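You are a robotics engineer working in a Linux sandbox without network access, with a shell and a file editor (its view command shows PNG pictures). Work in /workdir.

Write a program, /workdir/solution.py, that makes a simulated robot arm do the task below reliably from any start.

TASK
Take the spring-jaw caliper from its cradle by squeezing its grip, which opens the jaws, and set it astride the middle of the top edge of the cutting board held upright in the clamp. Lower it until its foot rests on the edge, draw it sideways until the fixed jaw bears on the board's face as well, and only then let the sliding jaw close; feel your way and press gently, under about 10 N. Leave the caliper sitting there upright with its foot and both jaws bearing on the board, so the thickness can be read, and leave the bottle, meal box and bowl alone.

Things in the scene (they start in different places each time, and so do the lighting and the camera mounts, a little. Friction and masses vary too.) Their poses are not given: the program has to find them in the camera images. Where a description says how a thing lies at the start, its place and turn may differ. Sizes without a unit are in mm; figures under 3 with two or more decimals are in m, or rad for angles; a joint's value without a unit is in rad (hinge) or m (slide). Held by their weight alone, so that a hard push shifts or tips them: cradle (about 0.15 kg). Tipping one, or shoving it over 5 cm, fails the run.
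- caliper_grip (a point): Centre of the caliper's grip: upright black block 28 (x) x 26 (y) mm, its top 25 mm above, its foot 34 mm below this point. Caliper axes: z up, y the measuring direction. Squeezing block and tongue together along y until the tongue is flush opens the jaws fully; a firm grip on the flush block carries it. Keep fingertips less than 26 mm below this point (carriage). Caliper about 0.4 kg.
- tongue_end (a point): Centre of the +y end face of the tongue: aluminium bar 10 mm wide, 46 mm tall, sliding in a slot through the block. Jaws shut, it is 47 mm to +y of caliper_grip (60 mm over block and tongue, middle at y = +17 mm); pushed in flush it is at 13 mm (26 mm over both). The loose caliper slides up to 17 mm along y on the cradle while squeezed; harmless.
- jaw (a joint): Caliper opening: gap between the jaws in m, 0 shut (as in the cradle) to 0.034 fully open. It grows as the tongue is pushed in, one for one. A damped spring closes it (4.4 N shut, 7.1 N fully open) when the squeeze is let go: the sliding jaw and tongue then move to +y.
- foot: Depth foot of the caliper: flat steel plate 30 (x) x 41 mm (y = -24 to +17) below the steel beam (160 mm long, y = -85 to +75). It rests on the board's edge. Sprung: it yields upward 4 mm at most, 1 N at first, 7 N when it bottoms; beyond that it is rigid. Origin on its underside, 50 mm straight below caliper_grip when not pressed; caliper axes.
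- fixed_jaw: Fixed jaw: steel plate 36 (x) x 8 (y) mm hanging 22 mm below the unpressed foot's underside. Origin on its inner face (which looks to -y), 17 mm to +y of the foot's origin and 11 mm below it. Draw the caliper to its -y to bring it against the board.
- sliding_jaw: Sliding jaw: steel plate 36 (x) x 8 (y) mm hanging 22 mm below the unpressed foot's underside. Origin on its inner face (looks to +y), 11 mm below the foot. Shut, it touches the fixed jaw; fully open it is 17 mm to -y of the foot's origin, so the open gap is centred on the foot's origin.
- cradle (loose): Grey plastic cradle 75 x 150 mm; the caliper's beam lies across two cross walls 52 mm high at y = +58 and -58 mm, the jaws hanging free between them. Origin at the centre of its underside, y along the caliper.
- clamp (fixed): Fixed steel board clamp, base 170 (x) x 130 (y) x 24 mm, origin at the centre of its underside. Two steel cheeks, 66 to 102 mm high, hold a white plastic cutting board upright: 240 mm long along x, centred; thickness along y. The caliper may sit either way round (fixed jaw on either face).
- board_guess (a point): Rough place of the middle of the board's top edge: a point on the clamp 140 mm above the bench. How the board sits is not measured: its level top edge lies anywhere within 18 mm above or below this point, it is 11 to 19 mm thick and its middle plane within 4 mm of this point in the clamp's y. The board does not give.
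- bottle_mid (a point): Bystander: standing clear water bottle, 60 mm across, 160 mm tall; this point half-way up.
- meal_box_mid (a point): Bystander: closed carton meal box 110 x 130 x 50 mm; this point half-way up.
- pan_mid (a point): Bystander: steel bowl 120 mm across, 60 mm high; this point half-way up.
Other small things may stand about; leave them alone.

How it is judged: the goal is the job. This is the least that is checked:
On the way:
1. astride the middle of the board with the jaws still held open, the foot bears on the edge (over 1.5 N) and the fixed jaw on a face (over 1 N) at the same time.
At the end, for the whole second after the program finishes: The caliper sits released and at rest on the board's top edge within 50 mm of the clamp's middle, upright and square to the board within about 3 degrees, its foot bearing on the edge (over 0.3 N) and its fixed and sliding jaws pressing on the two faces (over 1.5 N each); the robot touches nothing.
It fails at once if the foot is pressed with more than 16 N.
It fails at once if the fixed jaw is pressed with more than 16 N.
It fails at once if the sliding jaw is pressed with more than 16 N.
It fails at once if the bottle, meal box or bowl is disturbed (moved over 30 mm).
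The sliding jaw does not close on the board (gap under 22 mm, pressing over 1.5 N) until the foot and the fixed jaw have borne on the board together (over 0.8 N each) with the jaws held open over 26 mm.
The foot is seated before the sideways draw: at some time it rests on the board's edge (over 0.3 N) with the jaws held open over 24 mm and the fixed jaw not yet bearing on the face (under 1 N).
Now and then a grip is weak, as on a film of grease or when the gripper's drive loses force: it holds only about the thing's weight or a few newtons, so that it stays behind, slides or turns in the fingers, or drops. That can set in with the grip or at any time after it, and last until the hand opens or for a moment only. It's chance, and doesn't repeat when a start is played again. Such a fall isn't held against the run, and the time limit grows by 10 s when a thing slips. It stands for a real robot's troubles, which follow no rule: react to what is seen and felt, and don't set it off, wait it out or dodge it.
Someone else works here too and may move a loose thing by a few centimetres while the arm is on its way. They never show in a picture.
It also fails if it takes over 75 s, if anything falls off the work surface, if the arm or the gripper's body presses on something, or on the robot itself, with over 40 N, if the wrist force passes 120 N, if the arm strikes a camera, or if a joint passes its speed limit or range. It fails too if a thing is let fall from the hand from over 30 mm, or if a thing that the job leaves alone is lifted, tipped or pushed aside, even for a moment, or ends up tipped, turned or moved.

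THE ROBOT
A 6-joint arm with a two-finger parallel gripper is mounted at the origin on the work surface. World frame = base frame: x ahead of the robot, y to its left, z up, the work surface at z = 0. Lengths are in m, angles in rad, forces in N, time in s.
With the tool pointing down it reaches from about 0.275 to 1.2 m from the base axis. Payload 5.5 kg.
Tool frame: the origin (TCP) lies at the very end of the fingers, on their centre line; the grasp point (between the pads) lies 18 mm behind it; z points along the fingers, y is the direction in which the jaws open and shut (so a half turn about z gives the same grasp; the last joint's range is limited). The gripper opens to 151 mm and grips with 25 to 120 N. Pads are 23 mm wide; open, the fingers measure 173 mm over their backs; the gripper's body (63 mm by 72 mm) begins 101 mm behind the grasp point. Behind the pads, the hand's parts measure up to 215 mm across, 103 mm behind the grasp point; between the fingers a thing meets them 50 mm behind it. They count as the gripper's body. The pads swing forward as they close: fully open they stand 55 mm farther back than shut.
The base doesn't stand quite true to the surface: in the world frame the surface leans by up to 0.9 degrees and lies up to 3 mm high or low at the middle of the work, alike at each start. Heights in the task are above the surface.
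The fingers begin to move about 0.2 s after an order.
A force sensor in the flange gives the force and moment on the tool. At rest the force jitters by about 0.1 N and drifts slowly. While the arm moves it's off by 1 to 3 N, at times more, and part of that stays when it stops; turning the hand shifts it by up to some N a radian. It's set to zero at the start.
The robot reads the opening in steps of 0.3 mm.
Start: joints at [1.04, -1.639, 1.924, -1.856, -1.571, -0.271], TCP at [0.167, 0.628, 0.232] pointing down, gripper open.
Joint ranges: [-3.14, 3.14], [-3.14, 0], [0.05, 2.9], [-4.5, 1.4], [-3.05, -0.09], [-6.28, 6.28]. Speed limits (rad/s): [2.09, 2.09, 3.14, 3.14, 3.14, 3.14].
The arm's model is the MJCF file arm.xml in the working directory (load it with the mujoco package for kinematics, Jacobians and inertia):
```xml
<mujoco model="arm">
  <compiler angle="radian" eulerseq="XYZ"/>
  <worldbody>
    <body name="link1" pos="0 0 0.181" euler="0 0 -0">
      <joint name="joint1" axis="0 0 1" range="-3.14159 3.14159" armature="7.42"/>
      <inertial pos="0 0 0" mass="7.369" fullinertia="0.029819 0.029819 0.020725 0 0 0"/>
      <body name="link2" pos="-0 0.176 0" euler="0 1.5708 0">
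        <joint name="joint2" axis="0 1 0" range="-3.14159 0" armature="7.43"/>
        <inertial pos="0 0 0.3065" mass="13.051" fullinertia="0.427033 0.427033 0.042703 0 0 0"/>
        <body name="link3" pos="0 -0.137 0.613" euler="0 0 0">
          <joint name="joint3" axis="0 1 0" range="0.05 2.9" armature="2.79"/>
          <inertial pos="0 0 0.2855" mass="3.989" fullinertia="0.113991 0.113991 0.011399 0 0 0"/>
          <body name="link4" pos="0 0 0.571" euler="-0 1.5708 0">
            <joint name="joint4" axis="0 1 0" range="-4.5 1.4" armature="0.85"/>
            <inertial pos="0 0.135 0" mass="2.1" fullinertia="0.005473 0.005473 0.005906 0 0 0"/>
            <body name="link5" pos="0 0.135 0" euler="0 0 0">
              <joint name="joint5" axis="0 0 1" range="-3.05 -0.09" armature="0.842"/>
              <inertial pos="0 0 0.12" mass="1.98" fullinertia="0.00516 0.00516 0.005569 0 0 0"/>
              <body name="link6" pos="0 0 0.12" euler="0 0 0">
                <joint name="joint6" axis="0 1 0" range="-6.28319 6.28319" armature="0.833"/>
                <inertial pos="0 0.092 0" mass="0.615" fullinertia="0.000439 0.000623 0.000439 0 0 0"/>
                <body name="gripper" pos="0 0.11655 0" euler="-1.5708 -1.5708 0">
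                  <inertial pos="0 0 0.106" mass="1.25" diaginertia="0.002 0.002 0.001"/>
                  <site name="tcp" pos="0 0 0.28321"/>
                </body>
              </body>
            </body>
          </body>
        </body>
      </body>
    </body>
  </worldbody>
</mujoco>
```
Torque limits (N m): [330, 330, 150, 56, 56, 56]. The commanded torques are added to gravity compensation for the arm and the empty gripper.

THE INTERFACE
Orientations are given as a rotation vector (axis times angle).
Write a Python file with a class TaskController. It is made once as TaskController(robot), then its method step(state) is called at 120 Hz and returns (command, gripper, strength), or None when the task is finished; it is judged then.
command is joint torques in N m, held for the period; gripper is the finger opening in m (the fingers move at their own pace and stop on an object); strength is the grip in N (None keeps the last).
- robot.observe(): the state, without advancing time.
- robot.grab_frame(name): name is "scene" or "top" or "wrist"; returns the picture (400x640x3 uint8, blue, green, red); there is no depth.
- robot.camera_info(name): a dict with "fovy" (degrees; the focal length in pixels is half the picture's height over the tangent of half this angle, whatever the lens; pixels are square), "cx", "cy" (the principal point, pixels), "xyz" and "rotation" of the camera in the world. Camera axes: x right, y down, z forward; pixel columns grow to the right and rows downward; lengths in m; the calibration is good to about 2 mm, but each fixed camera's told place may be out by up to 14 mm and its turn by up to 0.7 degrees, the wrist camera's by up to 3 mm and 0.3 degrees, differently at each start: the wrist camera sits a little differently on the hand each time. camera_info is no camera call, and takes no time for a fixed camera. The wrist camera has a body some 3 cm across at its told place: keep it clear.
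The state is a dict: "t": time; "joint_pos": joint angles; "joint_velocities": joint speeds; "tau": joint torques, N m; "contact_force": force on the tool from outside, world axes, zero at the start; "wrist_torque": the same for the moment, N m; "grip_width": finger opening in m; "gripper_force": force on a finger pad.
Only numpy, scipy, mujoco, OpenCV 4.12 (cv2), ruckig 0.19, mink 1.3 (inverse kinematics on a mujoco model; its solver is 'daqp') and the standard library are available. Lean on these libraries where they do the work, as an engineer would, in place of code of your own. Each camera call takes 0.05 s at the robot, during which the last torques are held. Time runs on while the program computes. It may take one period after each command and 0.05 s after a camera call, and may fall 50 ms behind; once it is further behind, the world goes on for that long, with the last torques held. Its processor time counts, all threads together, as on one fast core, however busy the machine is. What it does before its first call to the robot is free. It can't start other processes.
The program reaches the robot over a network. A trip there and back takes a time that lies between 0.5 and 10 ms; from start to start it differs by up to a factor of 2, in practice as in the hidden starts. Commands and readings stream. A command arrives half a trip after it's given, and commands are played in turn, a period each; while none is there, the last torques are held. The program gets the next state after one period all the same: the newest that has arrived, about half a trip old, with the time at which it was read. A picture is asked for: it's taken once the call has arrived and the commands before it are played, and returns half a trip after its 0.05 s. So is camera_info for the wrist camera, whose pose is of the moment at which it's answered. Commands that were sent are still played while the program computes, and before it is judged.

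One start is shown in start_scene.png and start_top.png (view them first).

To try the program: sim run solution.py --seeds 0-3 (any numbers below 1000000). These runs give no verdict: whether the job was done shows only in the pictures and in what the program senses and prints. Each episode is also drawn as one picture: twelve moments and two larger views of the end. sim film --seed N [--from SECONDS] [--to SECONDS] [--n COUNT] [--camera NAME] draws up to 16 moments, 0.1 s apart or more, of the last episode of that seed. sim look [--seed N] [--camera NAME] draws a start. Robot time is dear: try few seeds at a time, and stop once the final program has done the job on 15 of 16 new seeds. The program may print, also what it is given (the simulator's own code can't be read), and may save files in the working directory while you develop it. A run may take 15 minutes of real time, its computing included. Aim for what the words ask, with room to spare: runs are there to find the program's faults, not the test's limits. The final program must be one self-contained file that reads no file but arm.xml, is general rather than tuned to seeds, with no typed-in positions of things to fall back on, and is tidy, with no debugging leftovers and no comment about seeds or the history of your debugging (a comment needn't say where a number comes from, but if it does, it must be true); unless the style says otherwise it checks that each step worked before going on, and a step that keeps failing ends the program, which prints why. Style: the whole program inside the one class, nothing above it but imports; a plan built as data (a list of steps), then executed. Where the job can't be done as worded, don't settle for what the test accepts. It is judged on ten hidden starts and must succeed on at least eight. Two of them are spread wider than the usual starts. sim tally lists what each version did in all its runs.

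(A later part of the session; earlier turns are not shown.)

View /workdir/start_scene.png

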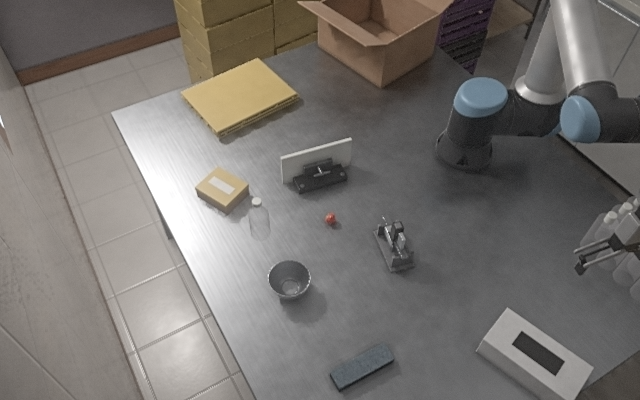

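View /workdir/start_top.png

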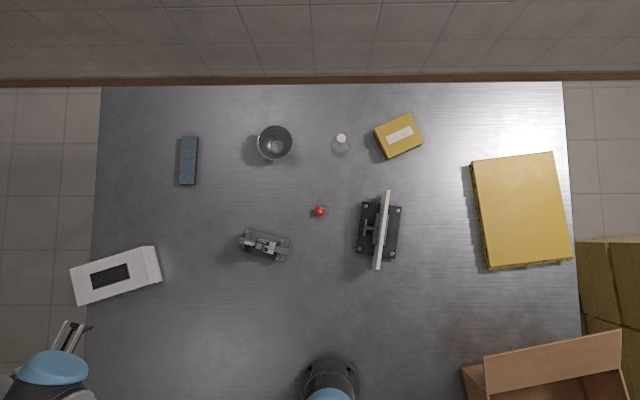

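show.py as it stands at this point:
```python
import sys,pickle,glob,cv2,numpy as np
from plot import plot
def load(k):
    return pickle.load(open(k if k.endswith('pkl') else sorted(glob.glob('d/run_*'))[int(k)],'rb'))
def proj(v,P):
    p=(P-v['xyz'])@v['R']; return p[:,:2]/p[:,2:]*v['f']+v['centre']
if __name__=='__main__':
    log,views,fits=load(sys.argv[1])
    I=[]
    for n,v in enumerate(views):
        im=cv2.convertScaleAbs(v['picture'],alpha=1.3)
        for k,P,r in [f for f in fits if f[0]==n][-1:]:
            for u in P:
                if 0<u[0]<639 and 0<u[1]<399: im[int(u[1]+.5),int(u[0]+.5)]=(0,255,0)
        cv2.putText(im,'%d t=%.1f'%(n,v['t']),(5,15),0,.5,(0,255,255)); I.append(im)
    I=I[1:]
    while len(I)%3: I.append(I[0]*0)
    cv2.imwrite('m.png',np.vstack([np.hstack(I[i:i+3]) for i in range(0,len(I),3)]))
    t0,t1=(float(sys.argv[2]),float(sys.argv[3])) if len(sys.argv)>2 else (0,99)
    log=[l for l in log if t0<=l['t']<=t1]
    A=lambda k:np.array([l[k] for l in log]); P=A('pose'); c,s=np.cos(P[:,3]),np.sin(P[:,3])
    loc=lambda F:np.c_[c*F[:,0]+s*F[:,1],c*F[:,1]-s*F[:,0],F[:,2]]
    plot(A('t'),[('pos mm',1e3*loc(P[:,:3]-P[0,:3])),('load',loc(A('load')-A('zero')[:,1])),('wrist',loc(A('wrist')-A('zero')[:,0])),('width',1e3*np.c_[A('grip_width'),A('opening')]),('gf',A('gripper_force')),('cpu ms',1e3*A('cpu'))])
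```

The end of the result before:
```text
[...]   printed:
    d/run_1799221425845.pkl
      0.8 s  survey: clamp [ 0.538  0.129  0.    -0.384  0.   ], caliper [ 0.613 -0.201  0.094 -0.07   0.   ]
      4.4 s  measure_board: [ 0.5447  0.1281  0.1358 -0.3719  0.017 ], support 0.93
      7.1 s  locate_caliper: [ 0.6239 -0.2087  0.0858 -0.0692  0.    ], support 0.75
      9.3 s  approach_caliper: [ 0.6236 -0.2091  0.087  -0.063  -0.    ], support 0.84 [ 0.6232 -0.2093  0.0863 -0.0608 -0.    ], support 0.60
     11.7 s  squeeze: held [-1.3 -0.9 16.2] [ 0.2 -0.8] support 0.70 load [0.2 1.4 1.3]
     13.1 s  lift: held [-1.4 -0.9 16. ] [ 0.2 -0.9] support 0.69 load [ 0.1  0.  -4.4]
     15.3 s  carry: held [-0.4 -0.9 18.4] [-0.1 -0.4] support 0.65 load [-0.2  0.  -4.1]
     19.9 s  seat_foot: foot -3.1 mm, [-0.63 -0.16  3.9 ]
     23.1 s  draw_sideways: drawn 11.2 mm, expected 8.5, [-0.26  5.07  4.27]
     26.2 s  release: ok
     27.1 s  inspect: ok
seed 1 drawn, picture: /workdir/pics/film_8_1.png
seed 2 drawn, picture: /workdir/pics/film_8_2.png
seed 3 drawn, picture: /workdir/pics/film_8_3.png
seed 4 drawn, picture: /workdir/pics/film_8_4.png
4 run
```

```bash
cd /workdir; sed -i "s#'d/run_%.0f.pkl'%(time.time()\*1000)#'d/run_%.0f_%04d.pkl'%(time.time()*1000,int(abs(st['joint_velocities'][0])*1e9)%10000)#" dev.txt; python show.py d/run_1799221425846.pkl 9 28
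```

View /workdir/m.png

View /workdir/m2.png

View /workdir/pics/film_8_1.png

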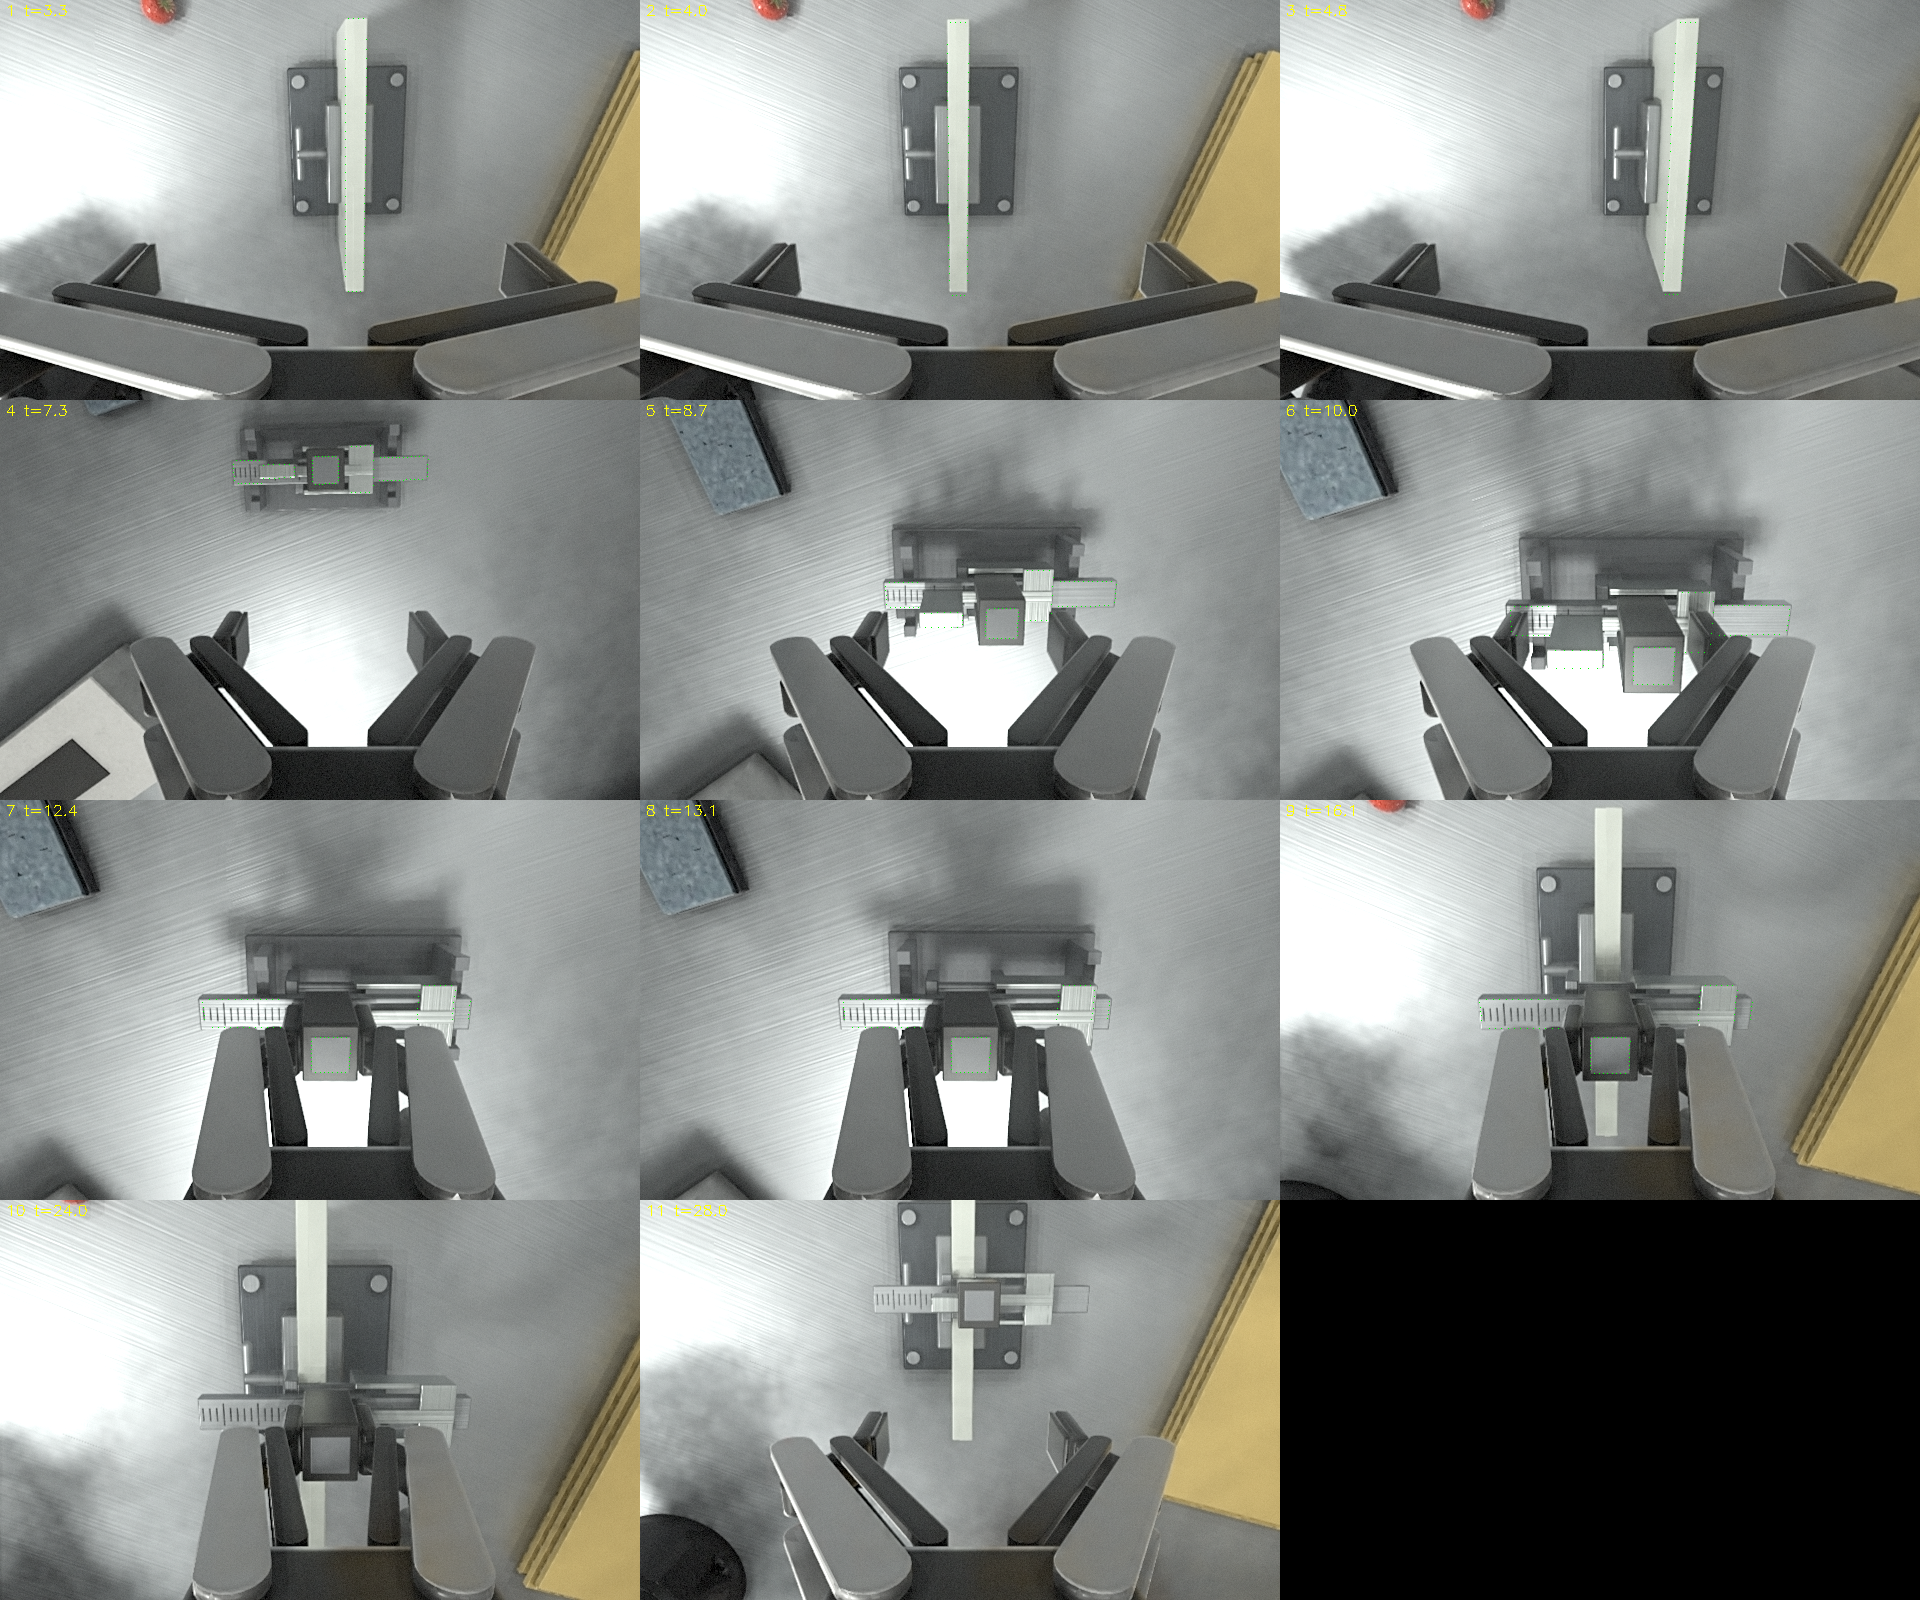

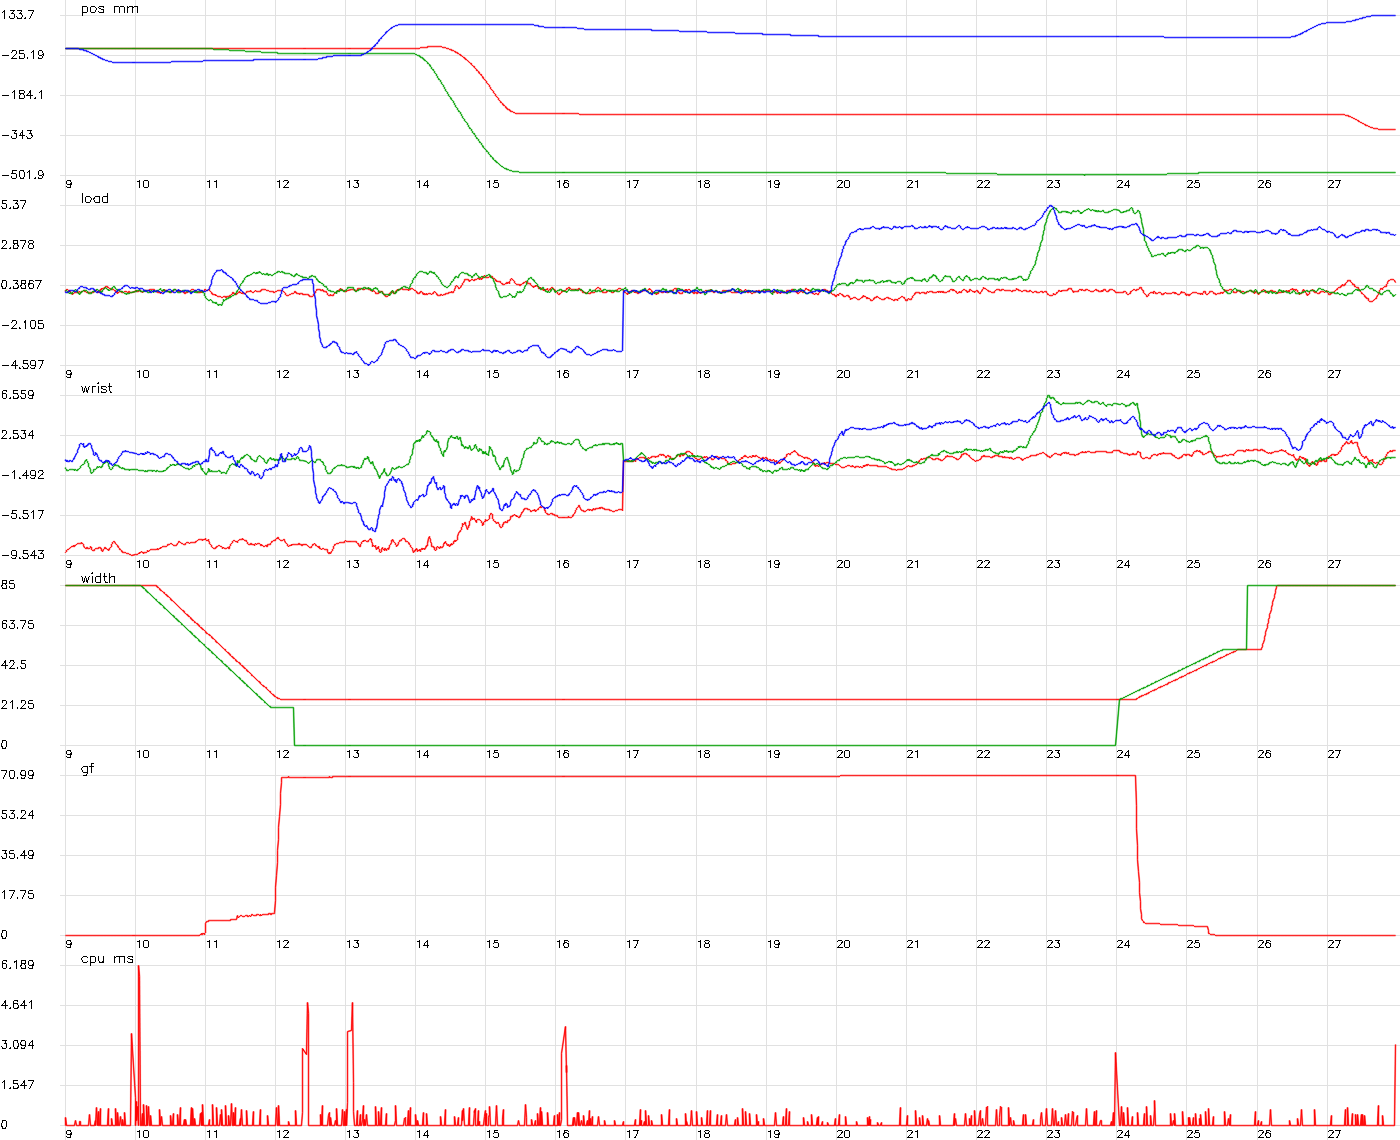

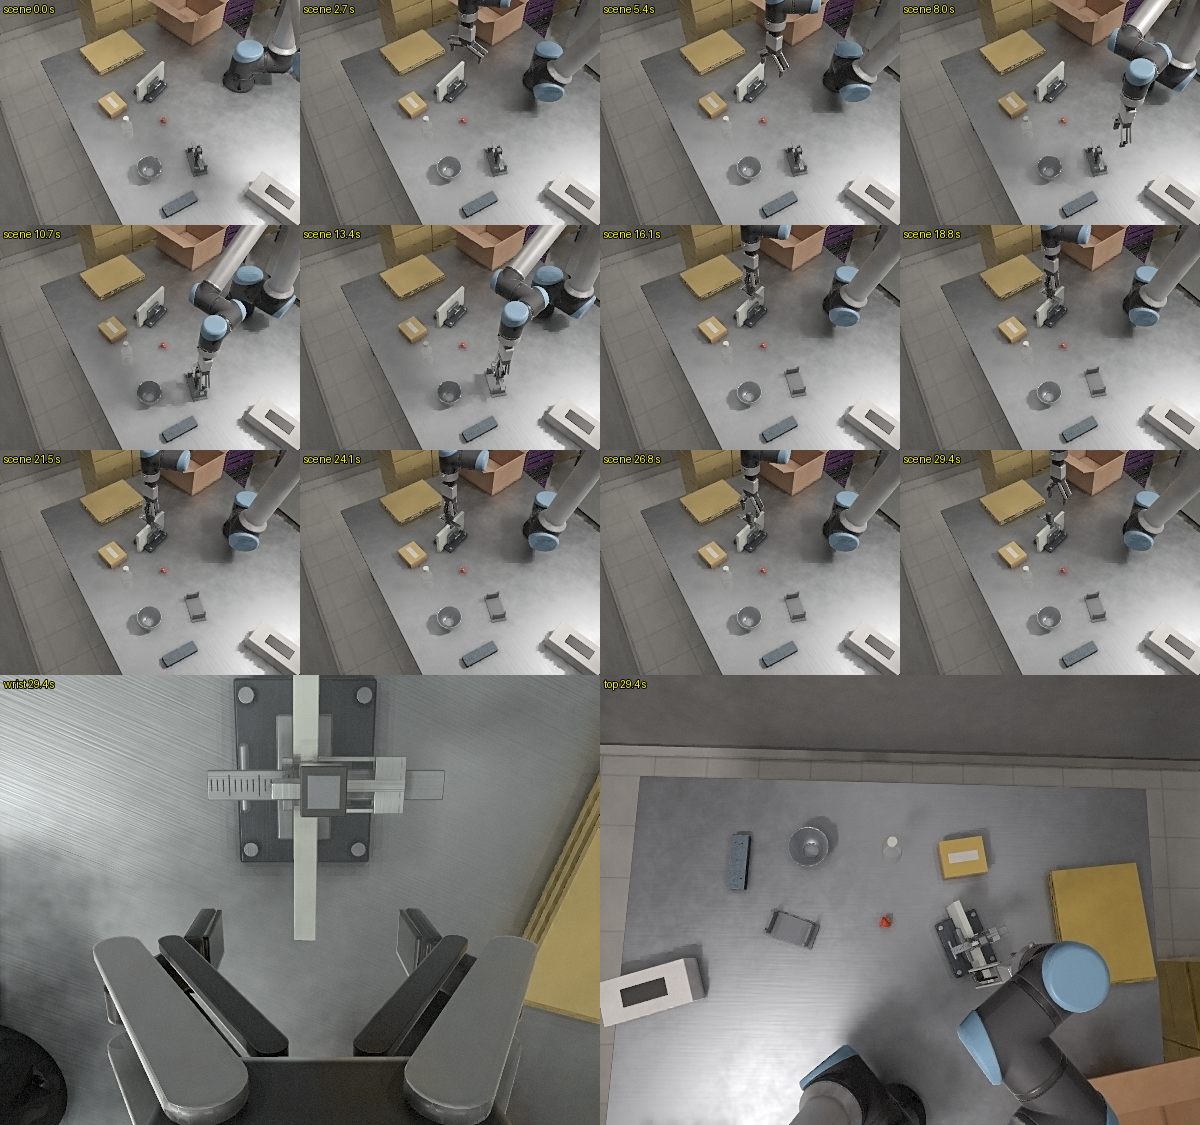

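```bash
cd /workdir; cat solution.py dev.txt > dev.py; sim run dev.py --seeds 5-14 | grep -v -e survey -e inspect -e release -e drawn,
```

```text
seed 5: ran (29.32 s, 0.11 s of it while the program computed)
  peaks (forces smoothed over 0.04 s; joint_speed as a share of its limit): {'wrist_N': 9.25, 'joint_speed': 0.62}
  printed:
    d/run_1799221503776_1327.pkl
      5.1 s  measure_board: [ 0.5393 -0.2673  0.1238 -0.1949  0.0188], support 1.00
      8.0 s  locate_caliper: [ 0.5001  0.2895  0.0924 -0.4093  0.    ], support 0.89
     10.2 s  approach_caliper: [ 0.4997  0.2898  0.093  -0.4047 -0.    ], support 0.81 [ 0.4994  0.2899  0.0931 -0.4022  0.    ], support 0.61
     12.6 s  squeeze: held [ 0.2 -1.3 20.5] [0.  0.2] support 0.79 load [0.4 1.  0.6]
     13.9 s  lift: held [ 0.1 -1.3 20.4] [0.1 0.2] support 0.80 load [ 0.1  0.1 -3.7]
     16.5 s  carry: held [ 0.2 -1.1 20.7] [-0.1  0.2] support 0.71 load [-0.  -0.  -3.6]
     20.9 s  seat_foot: foot -0.9 mm, [-0.86  0.39  4.03]
     24.0 s  draw_sideways: drawn 10.0 mm, expected 7.6, [0.02 5.03 3.83]
seed 6: ran (27.83 s, 0.11 s of it while the program computed)
  peaks (forces smoothed over 0.04 s; joint_speed as a share of its limit): {'wrist_N': 9.22, 'joint_speed': 0.48}
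  printed:
    d/run_1799221503778_9486.pkl
      4.2 s  measure_board: [ 0.6058  0.1486  0.1537 -0.1101  0.0186], support 0.97
      6.7 s  locate_caliper: [ 0.5655 -0.0717  0.0915 -0.1527  0.    ], support 0.74
      8.8 s  approach_caliper: [ 0.565  -0.0721  0.0925 -0.1464  0.    ], support 0.77 [ 0.5642 -0.0723  0.091  -0.1421 -0.    ], support 0.72
     11.2 s  squeeze: held [-1.1 -1.7 16.5] [ 0.2 -0.7] support 0.70 load [0.3 1.2 1. ]
     12.7 s  lift: held [-1.1 -1.7 16.4] [ 0.2 -0.7] support 0.73 load [ 0.  0. -4.]
     14.5 s  carry: held [-0.6 -1.7 17.7] [ 0.  -0.5] support 0.70 load [ 0.1  0.1 -3.8]
     19.3 s  seat_foot: foot -4.0 mm, [-0.7   0.08  3.87]
     22.5 s  draw_sideways: drawn 10.6 mm, expected 7.7, [0.02 5.   3.87]
seed 7: ran (29.42 s, 0.1 s of it while the program computed)
  peaks (forces smoothed over 0.04 s; joint_speed as a share of its limit): {'wrist_N': 9.21, 'joint_speed': 0.6}
  printed:
    d/run_1799221503775_7767.pkl
      5.0 s  measure_board: [ 0.5674 -0.2537  0.1282 -0.2428  0.0146], support 1.00
      7.7 s  locate_caliper: [ 0.4482  0.1915  0.0948 -0.084  -0.    ], support 0.76
      9.8 s  approach_caliper: [ 0.4483  0.1911  0.0953 -0.0881 -0.    ], support 0.82 [ 0.4494  0.1912  0.0974 -0.0868 -0.    ], support 0.74
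     12.2 s  squeeze: held [-0.1  0.2 19.5] [ 0.  -0.4] support 0.76 load [0.1 1.2 0.8]
     13.6 s  lift: held [-0.1  0.2 19.4] [ 0.  -0.4] support 0.75 load [ 0.3  0.3 -4.1]
     15.9 s  carry: held [-0.2  0.2 19.4] [ 0.1 -0.3] support 0.75 load [-0.1 -0.  -3.8]
     20.4 s  seat_foot: foot -1.6 mm, [-0.63  0.36  3.97]
     23.9 s  draw_sideways: drawn 12.4 mm, expected 9.7, [-0.09  5.09  4.21]
seed 8: ran (29.07 s, 0.08 s of it while the program computed)
  peaks (forces smoothed over 0.04 s; joint_speed as a share of its limit): {'wrist_N': 9.23, 'joint_speed': 0.53}
  printed:
    d/run_1799221503775_7276.pkl
      3.8 s  measure_board: [0.3834 0.3346 0.1334 0.2587 0.0124], support 1.00
      6.9 s  locate_caliper: [ 0.5334 -0.1522  0.091   0.2632 -0.    ], support 0.73
      9.1 s  approach_caliper: [ 0.533  -0.152   0.0908  0.2682 -0.    ], support 0.85 [ 0.5316 -0.1528  0.088   0.2756 -0.    ], support 0.72
     11.5 s  squeeze: held [-0.9  0.1 17.7] [ 0.1 -0.8] support 0.75 load [-0.4  1.7  2.6]
     12.9 s  lift: held [-0.9  0.1 17.8] [ 0.1 -0.7] support 0.79 load [ 0.1 -0.  -4.1]
     15.4 s  carry: held [ 0.1  0.2 20. ] [-0.1 -0.3] support 0.75 load [ 0.1  0.1 -3.8]
     19.9 s  seat_foot: foot -1.5 mm, [-0.91 -0.22  3.95]
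     23.4 s  draw_sideways: drawn 12.7 mm, expected 10.8, [-0.05  4.99  3.65]
seed 9: ran (28.39 s, 0.12 s of it while the program computed)
  peaks (forces smoothed over 0.04 s; joint_speed as a share of its limit): {'wrist_N': 9.2, 'joint_speed': 0.57}
  printed:
    d/run_1799221531480_1495.pkl
      5.0 s  measure_board: [ 0.6404 -0.2556  0.1192  0.25    0.0178], support 0.94
      7.5 s  locate_caliper: [ 0.474   0.0753  0.0971 -0.0675 -0.    ], support 0.92
      9.6 s  approach_caliper: [ 0.4739  0.0754  0.0955 -0.0661  0.    ], support 0.85 [ 0.4736  0.0754  0.0953 -0.0634 -0.    ], support 0.65
     12.0 s  squeeze: held [-0.5 -1.7 18.5] [ 0.1 -0.2] support 0.82 load [0.3 1.2 1. ]
     13.4 s  lift: held [-0.6 -1.7 18.5] [ 0.1 -0.2] support 0.79 load [-0.1 -0.1 -4.2]
     15.4 s  carry: held [-0.9 -1.7 17.8] [-0.  -0.2] support 0.73 load [-0.1  0.  -4. ]
     19.8 s  seat_foot: foot -0.5 mm, [-0.44  0.46  3.98]
     23.0 s  draw_sideways: drawn 10.9 mm, expected 8.1, [0.03 5.08 4.06]
seed 10: ran (29.63 s, 0.11 s of it while the program computed)
  peaks (forces smoothed over 0.04 s; joint_speed as a share of its limit): {'wrist_N': 9.21, 'joint_speed': 0.55}
  printed:
    d/run_1799221532175_0672.pkl
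      4.3 s  measure_board: [ 0.5225  0.2131  0.1323 -0.3125  0.0168], support 0.99
      7.5 s  locate_caliper: [ 0.426  -0.3017  0.0873 -0.0926  0.    ], support 0.93
      9.6 s  approach_caliper: [ 0.426  -0.302   0.0882 -0.0874  0.    ], support 0.77 [ 0.4258 -0.3021  0.0881 -0.0847  0.    ], support 0.69
     12.0 s  squeeze: held [-0.   1.5 19.6] [ 0.  -0.1] support 0.87 load [0.3 1.3 2.1]
     13.4 s  lift: held [-0.1  1.5 19.6] [ 0.1 -0.1] support 0.87 load [ 0.1 -0.  -4. ]
     15.9 s  carry: held [-2.2  1.2 14.2] [ 0.1 -1.1] support 0.80 load [ 0.2  0.  -3.8]
     20.9 s  seat_foot: foot -5.9 mm, [-0.57 -0.3   3.91]
     24.2 s  draw_sideways: drawn 11.8 mm, expected 8.6, [-0.26  5.03  4.11]
seed 11: ran (11.07 s)
  peaks (forces smoothed over 0.04 s; joint_speed as a share of its limit): {'wrist_N': 9.18, 'joint_speed': 0.58}
  printed:
    d/run_1799221532455_9859.pkl
      4.5 s  measure_board: [ 0.3969  0.2873  0.1407 -0.4221  0.013 ], support 0.98
      7.6 s  locate_caliper: [ 0.4538 -0.248   0.086  -0.3629  0.    ], support 0.77
      9.8 s  approach_caliper failed: the caliper is not clear in the wrist view
seed 12: ran (28.91 s, 0.11 s of it while the program computed)
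  peaks (forces smoothed over 0.04 s; joint_speed as a share of its limit): {'wrist_N': 9.26, 'joint_speed': 0.71}
  printed:
    d/run_1799221533163_2118.pkl
      4.9 s  measure_board: [ 0.4064 -0.194   0.14   -0.2892  0.013 ], support 0.99
      7.3 s  locate_caliper: [ 0.548   0.1091  0.0972 -0.1994 -0.    ], support 0.76
      9.4 s  approach_caliper: [ 0.5482  0.1091  0.0963 -0.1984  0.    ], support 0.85 [ 0.5479  0.1089  0.0957 -0.196   0.    ], support 0.58
     11.8 s  squeeze: held [ 0.4 -0.2 20.6] [0.2 0.5] support 0.71 load [0.4 1.3 0.6]
     13.2 s  lift: held [ 0.3 -0.3 20.4] [0.2 0.4] support 0.74 load [ 0.2  0.  -4.5]
     15.2 s  carry: held [ 0.2 -0.3 20. ] [0.2 0.3] support 0.69 load [-0.1  0.1 -4.1]
     19.6 s  seat_foot: foot -0.4 mm, [-0.69  0.35  3.95]
     23.3 s  draw_sideways: drawn 13.4 mm, expected 10.5, [-0.02  5.03  3.94]
seed 13: ran (28.88 s, 0.09 s of it while the program computed)
  peaks (forces smoothed over 0.04 s; joint_speed as a share of its limit): {'wrist_N': 9.23, 'joint_speed': 0.62}
  printed:
    d/run_1799221542844_5687.pkl
      4.7 s  measure_board: [ 0.4569 -0.1129  0.1491 -0.2151  0.0144], support 0.91
      7.4 s  locate_caliper: [ 0.4359  0.2718  0.0959 -0.4276  0.    ], support 0.93
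      9.5 s  approach_caliper: [ 0.4355  0.2721  0.0967 -0.4273  0.    ], support 0.72 [ 0.4355  0.2723  0.097  -0.4231  0.    ], support 0.66
     11.9 s  squeeze: held [-0.1 -2.1 20. ] [0.1 0.1] support 0.79 load [0.4 0.9 0.9]
     13.3 s  lift: held [-0.2 -2.1 19.7] [ 0.1 -0. ] support 0.69 load [-0.1 -0.  -4.1]
     15.5 s  carry: held [-0.2 -2.1 19.6] [0.1 0.2] support 0.71 load [-0.3  0.1 -4.1]
     19.9 s  seat_foot: foot -0.8 mm, [-0.66  0.25  4.02]
     23.3 s  draw_sideways: drawn 12.0 mm, expected 9.8, [0.13 5.08 4.03]
seed 14: ran (28.52 s, 0.11 s of it while the program computed)
  peaks (forces smoothed over 0.04 s; joint_speed as a share of its limit): {'wrist_N': 9.24, 'joint_speed': 0.56}
  printed:
    d/run_1799221558574_5332.pkl
      4.8 s  measure_board: [ 0.5985 -0.1364  0.1216  0.324   0.0167], support 0.97
      7.3 s  locate_caliper: [ 0.5012  0.2444  0.0982  0.0651 -0.    ], support 0.88
      9.4 s  approach_caliper: [ 0.5019  0.2443  0.0983  0.0701 -0.    ], support 0.80 [ 0.5012  0.244   0.0965  0.0728 -0.    ], support 0.59
     11.8 s  squeeze: held [-0.3 -1.2 18.6] [-0.3 -0.3] support 0.73 load [-0.1  1.5  0.9]
     13.2 s  lift: held [-0.3 -1.3 18.5] [-0.1 -0.4] support 0.70 load [-0.  -0.1 -4.4]
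     15.4 s  carry: held [-0.8 -1.2 13.8] [ 0.2 -0.6] support 0.73 load [ 0.2 -0.1 -4.4]
     19.9 s  seat_foot: foot -1.4 mm, [-0.61  0.58  3.94]
     23.1 s  draw_sideways: drawn 11.2 mm, expected 8.6, [-0.06  4.97  3.99]
10 run
```

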